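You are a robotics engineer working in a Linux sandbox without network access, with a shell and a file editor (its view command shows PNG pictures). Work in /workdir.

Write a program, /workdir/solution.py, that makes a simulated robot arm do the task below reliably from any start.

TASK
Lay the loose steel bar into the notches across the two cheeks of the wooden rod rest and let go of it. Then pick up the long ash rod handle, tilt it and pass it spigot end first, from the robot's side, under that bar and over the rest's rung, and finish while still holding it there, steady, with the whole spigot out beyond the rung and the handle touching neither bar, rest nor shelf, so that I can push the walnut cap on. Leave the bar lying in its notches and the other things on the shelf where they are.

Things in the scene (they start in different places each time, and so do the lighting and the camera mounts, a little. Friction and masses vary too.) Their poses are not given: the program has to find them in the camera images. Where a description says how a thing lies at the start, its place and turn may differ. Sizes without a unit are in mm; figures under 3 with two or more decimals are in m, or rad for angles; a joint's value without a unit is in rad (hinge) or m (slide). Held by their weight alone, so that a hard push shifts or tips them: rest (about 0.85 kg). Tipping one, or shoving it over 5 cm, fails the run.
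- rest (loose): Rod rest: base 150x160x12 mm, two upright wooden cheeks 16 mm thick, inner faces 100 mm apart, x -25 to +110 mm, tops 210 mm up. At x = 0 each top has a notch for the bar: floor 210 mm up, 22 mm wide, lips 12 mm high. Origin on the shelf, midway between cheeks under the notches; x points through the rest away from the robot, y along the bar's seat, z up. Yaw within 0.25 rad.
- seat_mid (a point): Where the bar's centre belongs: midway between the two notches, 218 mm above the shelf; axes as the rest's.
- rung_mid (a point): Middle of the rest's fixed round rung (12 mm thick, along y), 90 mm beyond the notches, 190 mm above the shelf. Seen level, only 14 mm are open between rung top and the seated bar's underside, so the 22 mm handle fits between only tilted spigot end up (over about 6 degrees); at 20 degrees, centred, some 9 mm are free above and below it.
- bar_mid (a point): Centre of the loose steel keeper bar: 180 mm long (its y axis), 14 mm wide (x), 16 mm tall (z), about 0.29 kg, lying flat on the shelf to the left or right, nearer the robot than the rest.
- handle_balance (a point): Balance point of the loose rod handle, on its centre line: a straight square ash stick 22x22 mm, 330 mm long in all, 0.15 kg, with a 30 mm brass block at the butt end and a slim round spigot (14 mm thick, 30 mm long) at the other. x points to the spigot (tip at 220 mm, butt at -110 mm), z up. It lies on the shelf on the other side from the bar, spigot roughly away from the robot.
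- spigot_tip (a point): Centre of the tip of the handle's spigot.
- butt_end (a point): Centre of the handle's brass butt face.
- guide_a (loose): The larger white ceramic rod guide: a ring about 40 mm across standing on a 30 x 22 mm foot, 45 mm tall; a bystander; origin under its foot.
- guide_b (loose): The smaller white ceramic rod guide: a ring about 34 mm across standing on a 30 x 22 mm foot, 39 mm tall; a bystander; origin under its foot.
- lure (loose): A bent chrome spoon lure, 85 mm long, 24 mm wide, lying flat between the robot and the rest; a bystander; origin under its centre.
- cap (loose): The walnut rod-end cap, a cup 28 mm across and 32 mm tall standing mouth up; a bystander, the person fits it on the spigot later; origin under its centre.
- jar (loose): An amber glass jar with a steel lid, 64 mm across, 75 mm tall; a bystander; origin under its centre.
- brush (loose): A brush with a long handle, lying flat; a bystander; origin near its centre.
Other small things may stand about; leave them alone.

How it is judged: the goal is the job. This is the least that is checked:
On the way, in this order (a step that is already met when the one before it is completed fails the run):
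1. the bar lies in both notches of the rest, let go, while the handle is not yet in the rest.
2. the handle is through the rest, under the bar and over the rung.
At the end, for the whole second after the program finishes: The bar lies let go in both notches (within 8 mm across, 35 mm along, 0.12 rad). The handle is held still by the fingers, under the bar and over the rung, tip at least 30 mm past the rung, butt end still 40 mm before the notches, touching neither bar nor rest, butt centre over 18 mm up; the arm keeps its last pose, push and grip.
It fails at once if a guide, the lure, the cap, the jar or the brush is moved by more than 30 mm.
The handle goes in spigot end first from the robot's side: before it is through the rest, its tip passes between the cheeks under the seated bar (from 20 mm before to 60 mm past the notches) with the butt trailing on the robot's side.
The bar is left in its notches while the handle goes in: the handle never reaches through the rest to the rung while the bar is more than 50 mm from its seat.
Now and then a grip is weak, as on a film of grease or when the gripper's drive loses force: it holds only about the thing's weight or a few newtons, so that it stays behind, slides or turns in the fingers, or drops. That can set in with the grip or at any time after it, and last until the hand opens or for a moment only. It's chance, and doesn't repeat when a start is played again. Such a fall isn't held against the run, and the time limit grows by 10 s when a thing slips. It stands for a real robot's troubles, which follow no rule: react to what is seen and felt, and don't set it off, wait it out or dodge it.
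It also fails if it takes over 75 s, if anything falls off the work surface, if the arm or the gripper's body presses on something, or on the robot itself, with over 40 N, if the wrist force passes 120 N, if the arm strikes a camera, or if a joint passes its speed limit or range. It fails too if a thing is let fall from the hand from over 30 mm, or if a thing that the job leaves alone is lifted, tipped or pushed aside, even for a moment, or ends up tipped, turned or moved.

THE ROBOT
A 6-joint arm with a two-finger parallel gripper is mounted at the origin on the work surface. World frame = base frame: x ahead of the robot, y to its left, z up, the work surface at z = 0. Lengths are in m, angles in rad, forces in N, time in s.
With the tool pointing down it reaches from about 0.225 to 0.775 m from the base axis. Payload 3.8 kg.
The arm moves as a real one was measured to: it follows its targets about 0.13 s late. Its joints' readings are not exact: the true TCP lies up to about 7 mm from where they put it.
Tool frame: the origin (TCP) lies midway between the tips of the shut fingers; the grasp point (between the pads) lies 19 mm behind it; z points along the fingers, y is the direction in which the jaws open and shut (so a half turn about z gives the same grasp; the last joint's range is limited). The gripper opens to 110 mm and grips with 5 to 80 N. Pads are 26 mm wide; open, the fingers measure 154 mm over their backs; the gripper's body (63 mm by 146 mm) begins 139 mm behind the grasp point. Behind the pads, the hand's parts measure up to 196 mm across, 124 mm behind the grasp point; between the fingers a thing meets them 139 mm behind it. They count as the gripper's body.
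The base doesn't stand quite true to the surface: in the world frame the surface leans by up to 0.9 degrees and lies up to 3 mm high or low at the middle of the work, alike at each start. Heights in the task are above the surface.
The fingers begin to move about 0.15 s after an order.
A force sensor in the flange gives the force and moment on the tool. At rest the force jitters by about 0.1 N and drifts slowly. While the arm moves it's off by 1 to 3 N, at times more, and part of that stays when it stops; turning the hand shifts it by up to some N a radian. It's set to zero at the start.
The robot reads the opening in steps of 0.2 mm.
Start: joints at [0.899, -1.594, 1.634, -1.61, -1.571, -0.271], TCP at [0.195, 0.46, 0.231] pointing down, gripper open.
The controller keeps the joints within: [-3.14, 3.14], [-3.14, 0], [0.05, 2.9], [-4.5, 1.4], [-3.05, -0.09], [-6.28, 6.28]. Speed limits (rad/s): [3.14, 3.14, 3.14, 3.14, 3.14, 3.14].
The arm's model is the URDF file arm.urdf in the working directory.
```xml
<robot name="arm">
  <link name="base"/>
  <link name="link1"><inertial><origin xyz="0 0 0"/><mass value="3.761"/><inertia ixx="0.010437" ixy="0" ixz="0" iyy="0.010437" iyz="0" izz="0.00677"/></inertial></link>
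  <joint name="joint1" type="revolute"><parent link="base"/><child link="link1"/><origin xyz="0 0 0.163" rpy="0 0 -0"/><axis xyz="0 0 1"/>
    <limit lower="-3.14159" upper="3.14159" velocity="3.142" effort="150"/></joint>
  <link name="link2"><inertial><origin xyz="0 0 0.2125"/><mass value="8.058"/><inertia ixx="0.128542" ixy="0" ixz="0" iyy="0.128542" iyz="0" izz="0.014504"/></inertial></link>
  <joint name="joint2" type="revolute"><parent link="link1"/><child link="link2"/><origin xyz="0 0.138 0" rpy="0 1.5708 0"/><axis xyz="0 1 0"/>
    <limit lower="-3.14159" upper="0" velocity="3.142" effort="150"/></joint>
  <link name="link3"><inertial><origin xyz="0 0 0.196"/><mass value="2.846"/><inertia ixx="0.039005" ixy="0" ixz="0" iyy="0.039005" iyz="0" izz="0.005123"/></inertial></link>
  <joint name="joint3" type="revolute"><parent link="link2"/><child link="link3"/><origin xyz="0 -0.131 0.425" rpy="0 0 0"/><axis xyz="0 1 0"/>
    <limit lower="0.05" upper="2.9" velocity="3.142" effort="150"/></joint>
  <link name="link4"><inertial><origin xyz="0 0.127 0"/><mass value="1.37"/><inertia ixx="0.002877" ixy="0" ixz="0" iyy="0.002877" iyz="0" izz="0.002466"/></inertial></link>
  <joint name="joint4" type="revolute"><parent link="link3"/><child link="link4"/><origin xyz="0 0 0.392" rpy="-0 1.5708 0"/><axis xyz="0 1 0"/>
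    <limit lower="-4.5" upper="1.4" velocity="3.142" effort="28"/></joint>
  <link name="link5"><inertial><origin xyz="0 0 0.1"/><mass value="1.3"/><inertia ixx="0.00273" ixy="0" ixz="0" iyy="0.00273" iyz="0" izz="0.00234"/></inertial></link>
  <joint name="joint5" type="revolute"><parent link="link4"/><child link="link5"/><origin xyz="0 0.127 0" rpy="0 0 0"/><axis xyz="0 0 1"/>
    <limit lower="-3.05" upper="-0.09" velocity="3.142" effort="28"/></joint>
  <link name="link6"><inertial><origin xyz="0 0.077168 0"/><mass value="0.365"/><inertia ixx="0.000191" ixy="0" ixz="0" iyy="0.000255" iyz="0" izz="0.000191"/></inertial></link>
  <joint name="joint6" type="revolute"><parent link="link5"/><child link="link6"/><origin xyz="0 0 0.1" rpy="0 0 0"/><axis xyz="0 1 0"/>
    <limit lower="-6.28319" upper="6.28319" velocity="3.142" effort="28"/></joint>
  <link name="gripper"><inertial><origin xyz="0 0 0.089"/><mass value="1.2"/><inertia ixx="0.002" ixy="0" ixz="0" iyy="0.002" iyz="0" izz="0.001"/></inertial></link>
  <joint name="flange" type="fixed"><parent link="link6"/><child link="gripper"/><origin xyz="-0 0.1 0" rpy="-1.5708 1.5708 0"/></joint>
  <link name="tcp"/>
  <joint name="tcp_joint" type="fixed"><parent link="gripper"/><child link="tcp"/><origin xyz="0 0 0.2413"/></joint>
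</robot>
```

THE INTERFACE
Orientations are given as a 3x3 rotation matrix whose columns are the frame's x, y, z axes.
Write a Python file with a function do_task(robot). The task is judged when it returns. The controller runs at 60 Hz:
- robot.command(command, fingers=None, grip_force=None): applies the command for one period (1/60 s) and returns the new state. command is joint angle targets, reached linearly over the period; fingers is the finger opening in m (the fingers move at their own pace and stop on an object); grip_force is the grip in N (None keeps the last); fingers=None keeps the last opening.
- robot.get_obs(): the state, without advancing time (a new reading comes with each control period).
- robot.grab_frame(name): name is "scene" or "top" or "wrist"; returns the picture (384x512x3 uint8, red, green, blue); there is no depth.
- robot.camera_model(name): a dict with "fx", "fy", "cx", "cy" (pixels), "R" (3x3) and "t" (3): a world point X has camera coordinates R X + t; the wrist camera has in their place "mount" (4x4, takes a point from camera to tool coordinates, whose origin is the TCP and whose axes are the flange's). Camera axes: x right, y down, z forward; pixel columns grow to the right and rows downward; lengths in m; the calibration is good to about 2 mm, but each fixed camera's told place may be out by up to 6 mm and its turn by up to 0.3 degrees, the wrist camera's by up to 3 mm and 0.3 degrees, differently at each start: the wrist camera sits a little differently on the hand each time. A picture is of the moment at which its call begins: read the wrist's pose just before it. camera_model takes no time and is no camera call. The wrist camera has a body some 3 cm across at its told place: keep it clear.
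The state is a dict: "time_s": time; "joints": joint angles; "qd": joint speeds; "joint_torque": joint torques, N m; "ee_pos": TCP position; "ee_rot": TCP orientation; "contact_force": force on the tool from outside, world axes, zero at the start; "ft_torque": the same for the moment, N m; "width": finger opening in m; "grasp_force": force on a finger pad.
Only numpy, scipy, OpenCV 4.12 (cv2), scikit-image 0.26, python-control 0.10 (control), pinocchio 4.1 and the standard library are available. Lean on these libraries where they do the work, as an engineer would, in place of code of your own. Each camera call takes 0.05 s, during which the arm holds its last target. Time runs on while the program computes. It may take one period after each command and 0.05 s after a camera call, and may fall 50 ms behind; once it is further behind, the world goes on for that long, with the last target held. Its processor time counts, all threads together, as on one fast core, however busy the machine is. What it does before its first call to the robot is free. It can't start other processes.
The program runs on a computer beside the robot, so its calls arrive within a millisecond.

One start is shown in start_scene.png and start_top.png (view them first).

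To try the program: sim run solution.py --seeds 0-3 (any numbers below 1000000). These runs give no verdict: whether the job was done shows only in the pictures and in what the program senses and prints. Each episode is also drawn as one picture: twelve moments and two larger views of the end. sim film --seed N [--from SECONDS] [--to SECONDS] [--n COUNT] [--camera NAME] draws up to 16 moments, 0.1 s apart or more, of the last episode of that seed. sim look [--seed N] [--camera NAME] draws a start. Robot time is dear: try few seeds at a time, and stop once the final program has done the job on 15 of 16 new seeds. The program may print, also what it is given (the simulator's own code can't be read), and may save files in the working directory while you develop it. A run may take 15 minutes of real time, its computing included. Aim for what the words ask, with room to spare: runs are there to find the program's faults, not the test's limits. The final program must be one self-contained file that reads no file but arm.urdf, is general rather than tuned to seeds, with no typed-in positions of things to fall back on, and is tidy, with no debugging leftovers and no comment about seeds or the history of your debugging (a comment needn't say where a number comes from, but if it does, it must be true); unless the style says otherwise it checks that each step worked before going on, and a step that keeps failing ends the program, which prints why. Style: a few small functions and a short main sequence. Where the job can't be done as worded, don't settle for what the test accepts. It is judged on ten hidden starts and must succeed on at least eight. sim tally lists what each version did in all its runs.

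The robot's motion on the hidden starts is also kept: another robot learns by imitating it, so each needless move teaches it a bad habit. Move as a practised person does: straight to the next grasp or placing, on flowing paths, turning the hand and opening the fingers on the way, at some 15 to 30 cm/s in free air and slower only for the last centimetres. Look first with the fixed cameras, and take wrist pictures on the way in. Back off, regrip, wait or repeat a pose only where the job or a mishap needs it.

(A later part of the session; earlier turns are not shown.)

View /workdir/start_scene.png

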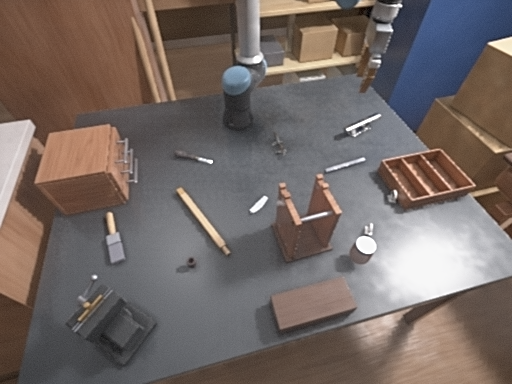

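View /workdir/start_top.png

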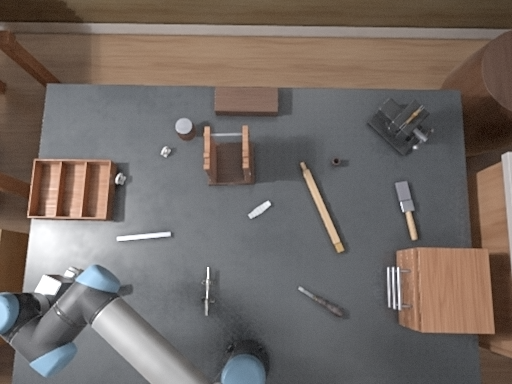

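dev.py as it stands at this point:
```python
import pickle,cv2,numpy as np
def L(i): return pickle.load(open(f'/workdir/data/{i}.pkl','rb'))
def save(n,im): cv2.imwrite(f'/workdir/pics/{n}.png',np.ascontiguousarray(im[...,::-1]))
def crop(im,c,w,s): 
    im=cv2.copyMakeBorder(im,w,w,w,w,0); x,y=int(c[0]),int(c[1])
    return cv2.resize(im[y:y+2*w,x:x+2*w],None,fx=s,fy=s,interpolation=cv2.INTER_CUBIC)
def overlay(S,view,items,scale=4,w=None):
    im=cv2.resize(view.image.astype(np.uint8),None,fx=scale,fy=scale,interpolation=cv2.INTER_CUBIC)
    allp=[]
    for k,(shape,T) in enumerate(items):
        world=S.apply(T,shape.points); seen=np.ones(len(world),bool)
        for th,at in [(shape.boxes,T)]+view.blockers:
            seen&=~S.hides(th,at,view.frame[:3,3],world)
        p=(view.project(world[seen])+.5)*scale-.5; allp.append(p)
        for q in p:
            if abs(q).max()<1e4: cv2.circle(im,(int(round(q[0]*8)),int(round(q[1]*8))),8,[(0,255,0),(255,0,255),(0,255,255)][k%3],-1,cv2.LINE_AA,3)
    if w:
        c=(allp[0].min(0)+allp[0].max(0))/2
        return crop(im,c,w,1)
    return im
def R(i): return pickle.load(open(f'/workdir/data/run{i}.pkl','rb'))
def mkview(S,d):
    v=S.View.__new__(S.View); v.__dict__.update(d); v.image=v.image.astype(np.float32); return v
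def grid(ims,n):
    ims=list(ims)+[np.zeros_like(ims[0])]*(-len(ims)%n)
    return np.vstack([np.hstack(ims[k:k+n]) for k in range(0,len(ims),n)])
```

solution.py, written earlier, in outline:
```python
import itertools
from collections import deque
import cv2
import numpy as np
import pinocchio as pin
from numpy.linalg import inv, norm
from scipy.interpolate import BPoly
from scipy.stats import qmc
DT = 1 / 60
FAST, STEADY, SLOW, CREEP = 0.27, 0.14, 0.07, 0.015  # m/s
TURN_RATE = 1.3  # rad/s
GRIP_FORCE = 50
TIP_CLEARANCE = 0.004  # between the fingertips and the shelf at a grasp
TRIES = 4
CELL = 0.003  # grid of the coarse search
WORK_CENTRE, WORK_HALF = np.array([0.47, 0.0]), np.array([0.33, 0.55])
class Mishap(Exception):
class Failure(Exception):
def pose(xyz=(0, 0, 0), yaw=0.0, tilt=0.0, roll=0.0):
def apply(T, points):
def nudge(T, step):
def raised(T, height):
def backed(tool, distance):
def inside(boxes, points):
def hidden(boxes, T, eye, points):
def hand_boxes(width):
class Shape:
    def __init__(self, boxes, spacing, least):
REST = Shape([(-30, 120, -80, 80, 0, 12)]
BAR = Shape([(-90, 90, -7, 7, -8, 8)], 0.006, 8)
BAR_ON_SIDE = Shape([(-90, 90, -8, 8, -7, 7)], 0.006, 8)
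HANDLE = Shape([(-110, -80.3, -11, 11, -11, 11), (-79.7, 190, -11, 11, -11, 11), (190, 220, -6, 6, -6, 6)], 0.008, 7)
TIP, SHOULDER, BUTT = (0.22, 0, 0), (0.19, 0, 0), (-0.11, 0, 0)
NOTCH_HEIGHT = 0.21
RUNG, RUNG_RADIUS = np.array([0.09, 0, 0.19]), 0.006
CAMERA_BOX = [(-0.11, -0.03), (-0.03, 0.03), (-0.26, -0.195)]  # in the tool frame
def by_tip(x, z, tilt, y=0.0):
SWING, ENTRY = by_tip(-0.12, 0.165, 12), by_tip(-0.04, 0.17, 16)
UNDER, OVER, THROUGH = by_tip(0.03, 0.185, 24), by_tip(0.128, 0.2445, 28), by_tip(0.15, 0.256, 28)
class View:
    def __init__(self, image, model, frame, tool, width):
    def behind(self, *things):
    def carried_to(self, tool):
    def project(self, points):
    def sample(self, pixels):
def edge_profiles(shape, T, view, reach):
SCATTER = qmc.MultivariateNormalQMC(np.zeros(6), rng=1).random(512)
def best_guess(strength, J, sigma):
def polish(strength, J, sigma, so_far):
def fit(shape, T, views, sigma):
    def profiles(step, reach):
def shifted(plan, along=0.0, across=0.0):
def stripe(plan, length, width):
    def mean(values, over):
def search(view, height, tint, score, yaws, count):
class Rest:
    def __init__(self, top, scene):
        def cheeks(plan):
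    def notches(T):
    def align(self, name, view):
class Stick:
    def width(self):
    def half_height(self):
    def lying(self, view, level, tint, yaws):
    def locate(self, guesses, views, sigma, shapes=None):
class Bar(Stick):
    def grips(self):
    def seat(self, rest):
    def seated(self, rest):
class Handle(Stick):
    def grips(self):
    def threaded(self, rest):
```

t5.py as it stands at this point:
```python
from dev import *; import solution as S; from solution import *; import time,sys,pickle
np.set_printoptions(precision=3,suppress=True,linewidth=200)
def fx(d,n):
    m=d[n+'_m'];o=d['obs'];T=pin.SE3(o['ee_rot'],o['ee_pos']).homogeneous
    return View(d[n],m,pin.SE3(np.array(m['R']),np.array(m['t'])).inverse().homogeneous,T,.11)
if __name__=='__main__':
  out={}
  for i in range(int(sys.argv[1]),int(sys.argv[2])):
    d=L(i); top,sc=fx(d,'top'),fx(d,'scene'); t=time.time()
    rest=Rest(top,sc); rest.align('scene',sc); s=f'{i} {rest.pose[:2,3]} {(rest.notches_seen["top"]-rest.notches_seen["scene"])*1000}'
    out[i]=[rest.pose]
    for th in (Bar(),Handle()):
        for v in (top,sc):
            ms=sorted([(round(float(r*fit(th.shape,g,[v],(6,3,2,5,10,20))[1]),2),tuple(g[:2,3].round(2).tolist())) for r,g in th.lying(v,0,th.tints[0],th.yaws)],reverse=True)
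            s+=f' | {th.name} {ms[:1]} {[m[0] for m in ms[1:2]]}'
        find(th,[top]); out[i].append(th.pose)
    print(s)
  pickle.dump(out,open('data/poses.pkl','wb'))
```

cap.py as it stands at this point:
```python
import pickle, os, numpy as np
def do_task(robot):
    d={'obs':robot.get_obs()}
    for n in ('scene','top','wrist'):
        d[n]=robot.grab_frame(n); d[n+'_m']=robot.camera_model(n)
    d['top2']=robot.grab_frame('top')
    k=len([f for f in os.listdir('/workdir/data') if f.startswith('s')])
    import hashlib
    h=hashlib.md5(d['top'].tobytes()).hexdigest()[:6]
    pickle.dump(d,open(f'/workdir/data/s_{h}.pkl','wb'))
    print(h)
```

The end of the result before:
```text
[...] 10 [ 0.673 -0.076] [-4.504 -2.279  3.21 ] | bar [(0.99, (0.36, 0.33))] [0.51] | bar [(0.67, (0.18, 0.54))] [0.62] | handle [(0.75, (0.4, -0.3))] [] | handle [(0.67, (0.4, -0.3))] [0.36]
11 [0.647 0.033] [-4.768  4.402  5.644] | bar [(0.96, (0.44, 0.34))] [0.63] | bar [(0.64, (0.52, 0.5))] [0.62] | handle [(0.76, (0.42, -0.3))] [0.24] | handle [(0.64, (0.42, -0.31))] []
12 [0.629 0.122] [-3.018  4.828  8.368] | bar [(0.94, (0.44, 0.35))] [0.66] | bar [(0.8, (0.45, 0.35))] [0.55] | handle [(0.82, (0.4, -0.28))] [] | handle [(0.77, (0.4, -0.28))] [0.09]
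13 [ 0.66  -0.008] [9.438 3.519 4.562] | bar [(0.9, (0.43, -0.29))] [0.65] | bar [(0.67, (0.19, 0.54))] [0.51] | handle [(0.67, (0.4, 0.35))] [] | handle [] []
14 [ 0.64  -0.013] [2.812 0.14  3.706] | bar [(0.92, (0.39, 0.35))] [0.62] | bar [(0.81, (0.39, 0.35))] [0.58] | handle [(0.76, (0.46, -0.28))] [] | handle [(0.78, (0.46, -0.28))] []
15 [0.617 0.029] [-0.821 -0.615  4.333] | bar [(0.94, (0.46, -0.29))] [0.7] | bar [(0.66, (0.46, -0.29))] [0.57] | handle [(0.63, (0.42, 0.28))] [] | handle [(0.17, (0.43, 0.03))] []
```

```bash
cd /workdir; cat > t6.py <<'E'
from dev import *; from solution import *; import pickle
np.set_printoptions(precision=3,suppress=True,linewidth=200)
P=pickle.load(open('data/poses.pkl','rb'))
class Fake:
    def __init__(s):
        s.m=pin.buildModelFromUrdf('arm.urdf'); s.d=s.m.createData(); s.q=np.array([0.899,-1.594,1.634,-1.61,-1.571,-0.271]); s.log=[]
    def get_obs(s):
        pin.framesForwardKinematics(s.m,s.d,s.q);T=s.d.oMf[s.m.getFrameId('tcp')]
        return dict(joints=s.q,ee_pos=T.translation.copy(),ee_rot=T.rotation.copy(),contact_force=np.zeros(3),width=.02)
    def command(s,q,f,g): s.q=q; o=s.get_obs(); s.log.append((q,pin.SE3(o['ee_rot'],o['ee_pos']).homogeneous)); return o
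def dist(boxes,p): return norm(np.maximum(np.maximum(boxes[...,0]-p[:,None],p[:,None]-boxes[...,1]),0),axis=2).min()
def clear(rest,Ts):
    out=[]
    for T in Ts:
        p=apply(inv(rest)@T,HANDLE.points)
        r=np.where(abs(p[:,1])<.05,np.hypot(p[:,0]-.09,p[:,2]-.19)-.006,1).min()
        out.append((apply(inv(rest)@T,TIP)[0],dist(REST.boxes,p),dist(np.array([[(-.007,.007),(-.09,.09),(.21,.226)]]),p),r,p[:,2].min()))
    return np.array(out)
if __name__=='__main__':
  for i,(R_,B,H) in P.items():
    f=Fake(); arm=Arm(f); rest=Rest.__new__(Rest); rest.pose=R_; bar=Bar(); bar.pose=B; h=Handle(); h.pose=H
    bar.grip=free_grip(rest,bar); h.grip=free_grip(rest,h)
    arm.go(raised(B@bar.grip,.13)); arm.go(B@bar.grip); arm.wait(.4); f.log=[]
    over=lambda z:raised(bar.seat(rest)@bar.grip,z)
    arm.go(raised(arm.aim,.025)); arm.go(raised(arm.aim,.8*(over(.04)[2,3]-arm.aim[2,3])),over(.1),over(.05)); arm.wait(.4)
    cb=min(dist(REST.boxes,apply(inv(R_)@T@inv(bar.grip),BAR.points)) for q,T in f.log)
    arm.go(over(0));arm.wait(.4);arm.go(over(.05));f.log=[]; a=backed(H@h.grip,.13); arm.go(raised(a,arm.aim[2,3]-a[2,3]),a); arm.go(H@h.grip); arm.wait(.4)
    pts=np.vstack([apply(inv(R_),apply(R_,REST.points)),apply(inv(R_)@bar.seat(rest),BAR.points)])
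    ch=min(dist(np.vstack([hand_boxes(.075),[CAMERA_BOX]]),apply(inv(T)@R_,pts)) for q,T in f.log); f.log=[]
    hold=lambda *l:[R_@T@h.grip for T in l]
    arm.go(raised(arm.aim,.03),speed=STEADY); arm.go(*hold(drawn_back(rest,H),SWING,ENTRY)); n=len(f.log)
    arm.go(*hold(UNDER,OVER),speed=STEADY); arm.go(*hold(THROUGH),speed=SLOW); arm.wait(.4)
    c=clear(R_,[T@inv(h.grip) for q,T in f.log]); Q=np.array([q for q,T in f.log])
    print(i,'bar',round(cb,3),'hand',round(ch,3),'handle',c[:,1:4].min(0),c[45:,4].min().round(3),'q3max',Q[:,2].max().round(2),'rmin',min(np.hypot(*T[:2,3]) for q,T in f.log).round(3),'qd',abs(np.diff(Q,axis=0)).max().round(3)*60)
  print(c[n::6])
E
python3 t6.py
sim run cap.py --seeds 16-39 > o.txt; python3 - <<'E'
import re,os
for s,h in re.findall(r'seed (\d+).*?printed:\s+(\w+)',open('o.txt').read(),re.S): os.rename(f'data/s_{h}.pkl',f'data/{s}.pkl')
E
sed -i 's/for v in (top,sc):/for v in (top,):/' t5.py; python3 t5.py 0 40 | tail -24
```

```text
0 bar 0.038 hand 0.028 handle [0.039 0.013 0.013] 0.057 q3max 2.39 rmin 0.365 qd 0.8999999999999999
1 bar 0.038 hand 0.028 handle [0.039 0.013 0.013] 0.057 q3max 2.4 rmin 0.363 qd 0.72
2 bar 0.038 hand 0.028 handle [0.039 0.013 0.013] 0.057 q3max 2.38 rmin 0.367 qd 1.26
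3 bar 0.038 hand 0.028 handle [0.039 0.013 0.013] 0.057 q3max 2.33 rmin 0.395 qd 0.72
4 bar 0.038 hand 0.028 handle [0.039 0.013 0.013] 0.057 q3max 2.38 rmin 0.343 qd 1.14
5 bar 0.038 hand 0.028 handle [0.039 0.013 0.013] 0.057 q3max 2.37 rmin 0.351 qd 1.2
6 bar 0.038 hand 0.028 handle [0.039 0.013 0.013] 0.057 q3max 2.31 rmin 0.381 qd 1.26
7 bar 0.038 hand 0.028 handle [0.039 0.013 0.013] 0.057 q3max 2.33 rmin 0.358 qd 0.96
8 bar 0.038 hand 0.028 handle [0.039 0.013 0.013] 0.057 q3max 2.36 rmin 0.378 qd 0.8999999999999999
9 bar 0.038 hand 0.028 handle [0.039 0.013 0.013] 0.057 q3max 2.37 rmin 0.356 qd 1.44
10 bar 0.038 hand 0.028 handle [0.039 0.013 0.013] 0.057 q3max 2.36 rmin 0.381 qd 0.8999999999999999
11 bar 0.038 hand 0.028 handle [0.039 0.013 0.013] 0.057 q3max 2.39 rmin 0.345 qd 1.2
12 bar 0.038 hand 0.028 handle [0.039 0.013 0.013] 0.057 q3max 2.41 rmin 0.312 qd 1.26
13 bar 0.038 hand 0.028 handle [0.039 0.013 0.013] 0.057 q3max 2.38 rmin 0.359 qd 1.14
14 bar 0.038 hand 0.028 handle [0.039 0.013 0.013] 0.057 q3max 2.39 rmin 0.366 qd 0.84
15 bar 0.025 hand 0.028 handle [0.039 0.013 0.013] 0.057 q3max 2.43 rmin 0.343 qd 0.96
[[-0.069  0.046  0.075  0.155  0.077]
 [-0.053  0.045  0.06   0.138  0.072]
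 [-0.036  0.044  0.045  0.121  0.067]
 [-0.022  0.044  0.034  0.107  0.063]
 [-0.01   0.04   0.027  0.094  0.06 ]
 [ 0.002  0.039  0.022  0.081  0.058]
 [ 0.015  0.039  0.018  0.067  0.057]
 [ 0.027  0.039  0.018  0.055  0.057]
 [ 0.04   0.039  0.014  0.042  0.058]
 [ 0.052  0.039  0.014  0.03   0.059]
 [ 0.064  0.039  0.014  0.021  0.061]
 [ 0.077  0.039  0.014  0.017  0.064]
 [ 0.089  0.039  0.014  0.017  0.067]
 [ 0.101  0.039  0.015  0.013  0.07 ]
 [ 0.113  0.039  0.015  0.013  0.074]
 [ 0.124  0.039  0.015  0.013  0.079]
 [ 0.132  0.039  0.016  0.013  0.082]
 [ 0.139  0.039  0.016  0.013  0.086]
 [ 0.145  0.039  0.016  0.013  0.089]
 [ 0.149  0.039  0.016  0.013  0.091]
 [ 0.15   0.039  0.016  0.013  0.091]
 [ 0.15   0.039  0.016  0.013  0.091]]
16 [0.691 0.011] [-10.037  -8.92    6.052] | bar [(0.99, (0.42, -0.36))] [0.56] | handle [(0.59, (0.43, 0.28))] []
17 [ 0.66  -0.059] [-8.896  1.61   4.401] | bar [(0.98, (0.33, -0.33))] [0.63] | handle [(0.73, (0.4, 0.29))] []
18 [ 0.629 -0.015] [-4.286 -1.502  4.892] | bar [(0.99, (0.4, -0.32))] [0.73] | handle [(0.57, (0.45, 0.3))] []
19 [ 0.693 -0.001] [6.204 2.544 3.041] | bar [(0.99, (0.42, 0.28))] [0.63] | handle [(0.72, (0.44, -0.33))] []
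20 [ 0.637 -0.014] [-2.395 -2.457  2.02 ] | bar [(0.99, (0.36, -0.34))] [0.57] | handle [(0.67, (0.44, 0.25))] []
21 [0.624 0.009] [7.963 5.897 0.344] | bar [(0.99, (0.4, -0.28))] [0.56] | handle [(0.66, (0.39, 0.36))] []
22 [ 0.631 -0.02 ] [ 1.38  -4.046  3.509] | bar [(0.98, (0.46, -0.27))] [0.73] | handle [(0.68, (0.44, 0.36))] []
23 [ 0.661 -0.061] [ 1.916 -4.664  2.484] | bar [(0.99, (0.46, -0.25))] [0.6] | handle [(0.7, (0.44, 0.25))] []
24 [0.606 0.002] [-5.641  3.897  5.486] | bar [(0.84, (0.41, -0.26))] [0.62] | handle [(0.7, (0.43, 0.32))] []
25 [ 0.626 -0.036] [-5.385  2.259  5.28 ] | bar [(0.82, (0.4, 0.27))] [0.58] | handle [(0.68, (0.43, -0.3))] []
26 [ 0.627 -0.042] [-7.334 -0.646  6.253] | bar [(0.94, (0.44, 0.35))] [0.63] | handle [(0.71, (0.43, -0.33))] []
27 [0.608 0.045] [ 0.428 -6.119  5.   ] | bar [(0.9, (0.45, 0.25))] [0.48] | handle [(0.71, (0.42, -0.29))] []
28 [ 0.636 -0.025] [-1.283 -2.08   2.358] | bar [(0.98, (0.35, -0.27))] [0.56] | handle [(0.68, (0.44, 0.26))] []
29 [0.598 0.003] [-6.411  1.573  2.799] | bar [(0.95, (0.44, 0.3))] [0.73] | handle [(0.67, (0.45, -0.29))] []
30 [ 0.636 -0.043] [-10.925  -5.532   4.574] | bar [(0.98, (0.45, -0.31))] [0.67] | handle [(0.6, (0.38, 0.31))] []
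31 [ 0.667 -0.075] [ 5.013  3.968 -0.685] | bar [(1.0, (0.43, 0.25))] [0.51] | handle [(0.76, (0.38, -0.27))] [0.27]
32 [0.659 0.006] [4.793 6.244 2.917] | bar [(0.99, (0.46, -0.32))] [0.61] | handle [(0.67, (0.4, 0.32))] []
33 [ 0.617 -0.03 ] [-0.115 -0.314  1.621] | bar [(0.99, (0.33, 0.31))] [0.51] | handle [(0.75, (0.43, -0.29))] []
34 [0.655 0.065] [ 0.532 -3.049  1.65 ] | bar [(0.97, (0.41, -0.32))] [0.59] | handle [(0.64, (0.39, 0.3))] []
35 [ 0.669 -0.056] [-1.013  6.221  2.192] | bar [(0.85, (0.42, -0.26))] [0.57] | handle [(0.68, (0.45, 0.26))] []
36 [ 0.617 -0.021] [-2.17  -6.095  3.71 ] | bar [(0.91, (0.41, 0.33))] [0.59] | handle [(0.82, (0.43, -0.26))] []
37 [0.642 0.051] [-2.043 -0.707  6.673] | bar [(0.98, (0.34, 0.27))] [0.74] | handle [(0.83, (0.44, -0.29))] []
38 [ 0.666 -0.068] [9.984 4.313 2.147] | bar [(0.96, (0.43, -0.28))] [0.65] | handle [(0.67, (0.45, 0.32))] []
39 [ 0.651 -0.021] [-5.86  -6.343  0.478] | bar [(0.99, (0.38, -0.29))] [0.61] | handle [(0.65, (0.43, 0.35))] []
```

```bash
cd /workdir; cat > t7.py <<'E'
from t5 import *
ims=[]
for i in (24,25,35,18,37,29,1,13):
    d=L(i); top,sc=fx(d,'top'),fx(d,'scene'); th=Bar()
    c=sorted([(r*fit(BAR,g,[top],(6,3,2,5,10,20))[1],r,fit(BAR,g,[top],(6,3,2,5,10,20))[0]) for r,g in th.lying(top,0,th.tints[0],th.yaws)],key=lambda f:-f[0])
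    for m,r,T in c[:2]:
        col=top.sample(top.project(apply(T,np.linspace((-.08,0,.006),(.08,0,.006),30)))[None])[0]
        print(i,round(m,2),round(r,2),T[:2,3],col.mean(0),norm(col.std(0)),fit(BAR,T,[sc],(8,8,2,5,10,20))[1])
        ims.append(overlay(S,top,[(BAR,T)],5,190))
save('z',grid(ims,4))
E
python3 t7.py
```

View /workdir/pics/z.png

```text
24 0.84 0.98 [ 0.41  -0.263] [187.594 188.736 193.768] 4.0736866 0.7028985507246377
Traceback (most recent call last):
  File "/workdir/t7.py", line 9, in <module>
    ims.append(overlay(S,top,[(BAR,T)],5,190))
               ~~~~~~~^^^^^^^^^^^^^^^^^^^^^^^
  File "/workdir/dev.py", line 13, in overlay
    seen&=~S.hides(th,at,view.frame[:3,3],world)
           ^^^^^^^
AttributeError: module 'solution' has no attribute 'hides'. Did you mean: 'hidden'?
```

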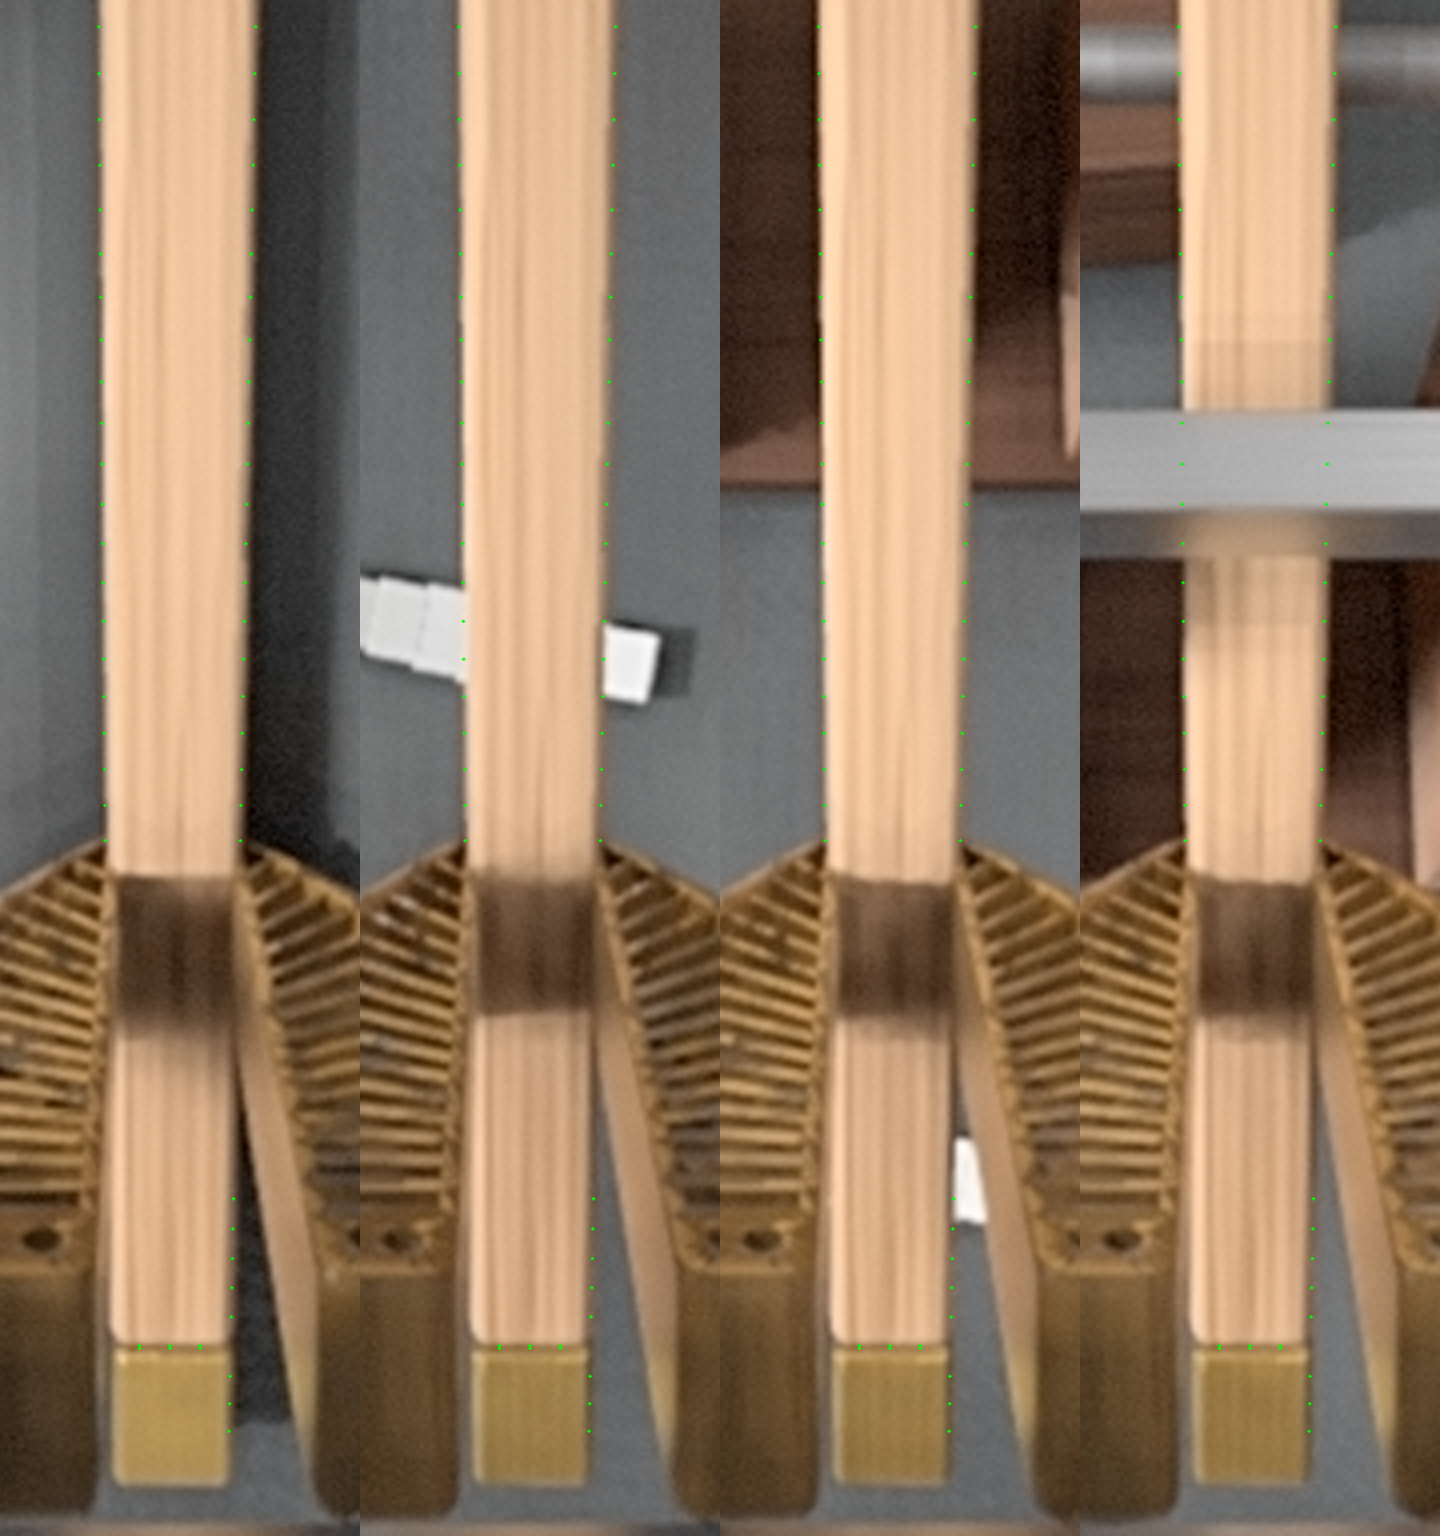

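```bash
cd /workdir; sed -i 's/S.hides/S.hidden/' dev.py; python3 t7.py
```

View /workdir/pics/z.png

```text
24 0.84 0.98 [ 0.41  -0.263] [187.594 188.736 193.768] 4.0736866 0.7028985507246377
24 0.62 0.9 [ 0.276 -0.489] [215.118 204.848 200.284] 80.236534 0.5289855072463768
25 0.82 0.99 [0.398 0.276] [211.144 210.533 219.956] 7.257103 0.6739130434782609
25 0.58 0.87 [ 0.223 -0.495] [173.92  162.905 162.645] 37.18348 0.4782608695652174
35 0.85 0.99 [ 0.422 -0.261] [169.698 173.836 178.146] 2.8044035 0.8985507246376812
35 0.57 0.88 [ 0.197 -0.243] [139.286 137.015 139.18 ] 81.8462 0.5144927536231884
18 0.99 0.99 [ 0.4   -0.328] [183.66  187.426 193.631] 4.7227726 0.7846153846153846
18 0.73 0.95 [ 0.224 -0.492] [180.675 172.391 170.014] 42.45129 0.41304347826086957
37 0.98 0.99 [0.344 0.271] [197.362 200.23  205.462] 21.19166 0.5289855072463768
37 0.74 0.92 [ 0.2   -0.242] [142.676 138.811 139.244] 47.821358 0.4782608695652174
29 0.95 1.0 [0.434 0.294] [245.364 248.601 251.491] 13.973755 0.6884057971014492
29 0.73 0.91 [ 0.198 -0.245] [155.884 152.583 151.471] 115.84021 0.4057971014492754
1 0.9 0.99 [0.379 0.328] [182.991 186.906 190.785] 7.7014446 0.6086956521739131
1 0.46 0.86 [ 0.286 -0.546] [159.745 122.174  99.025] 10.4070215 0.2898550724637681
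13 0.9 0.97 [ 0.433 -0.29 ] [194.994 200.716 200.889] 5.4431834 0.644927536231884
13 0.65 0.9 [ 0.229 -0.491] [186.135 180.621 174.632] 56.768723 0.41304347826086957
```

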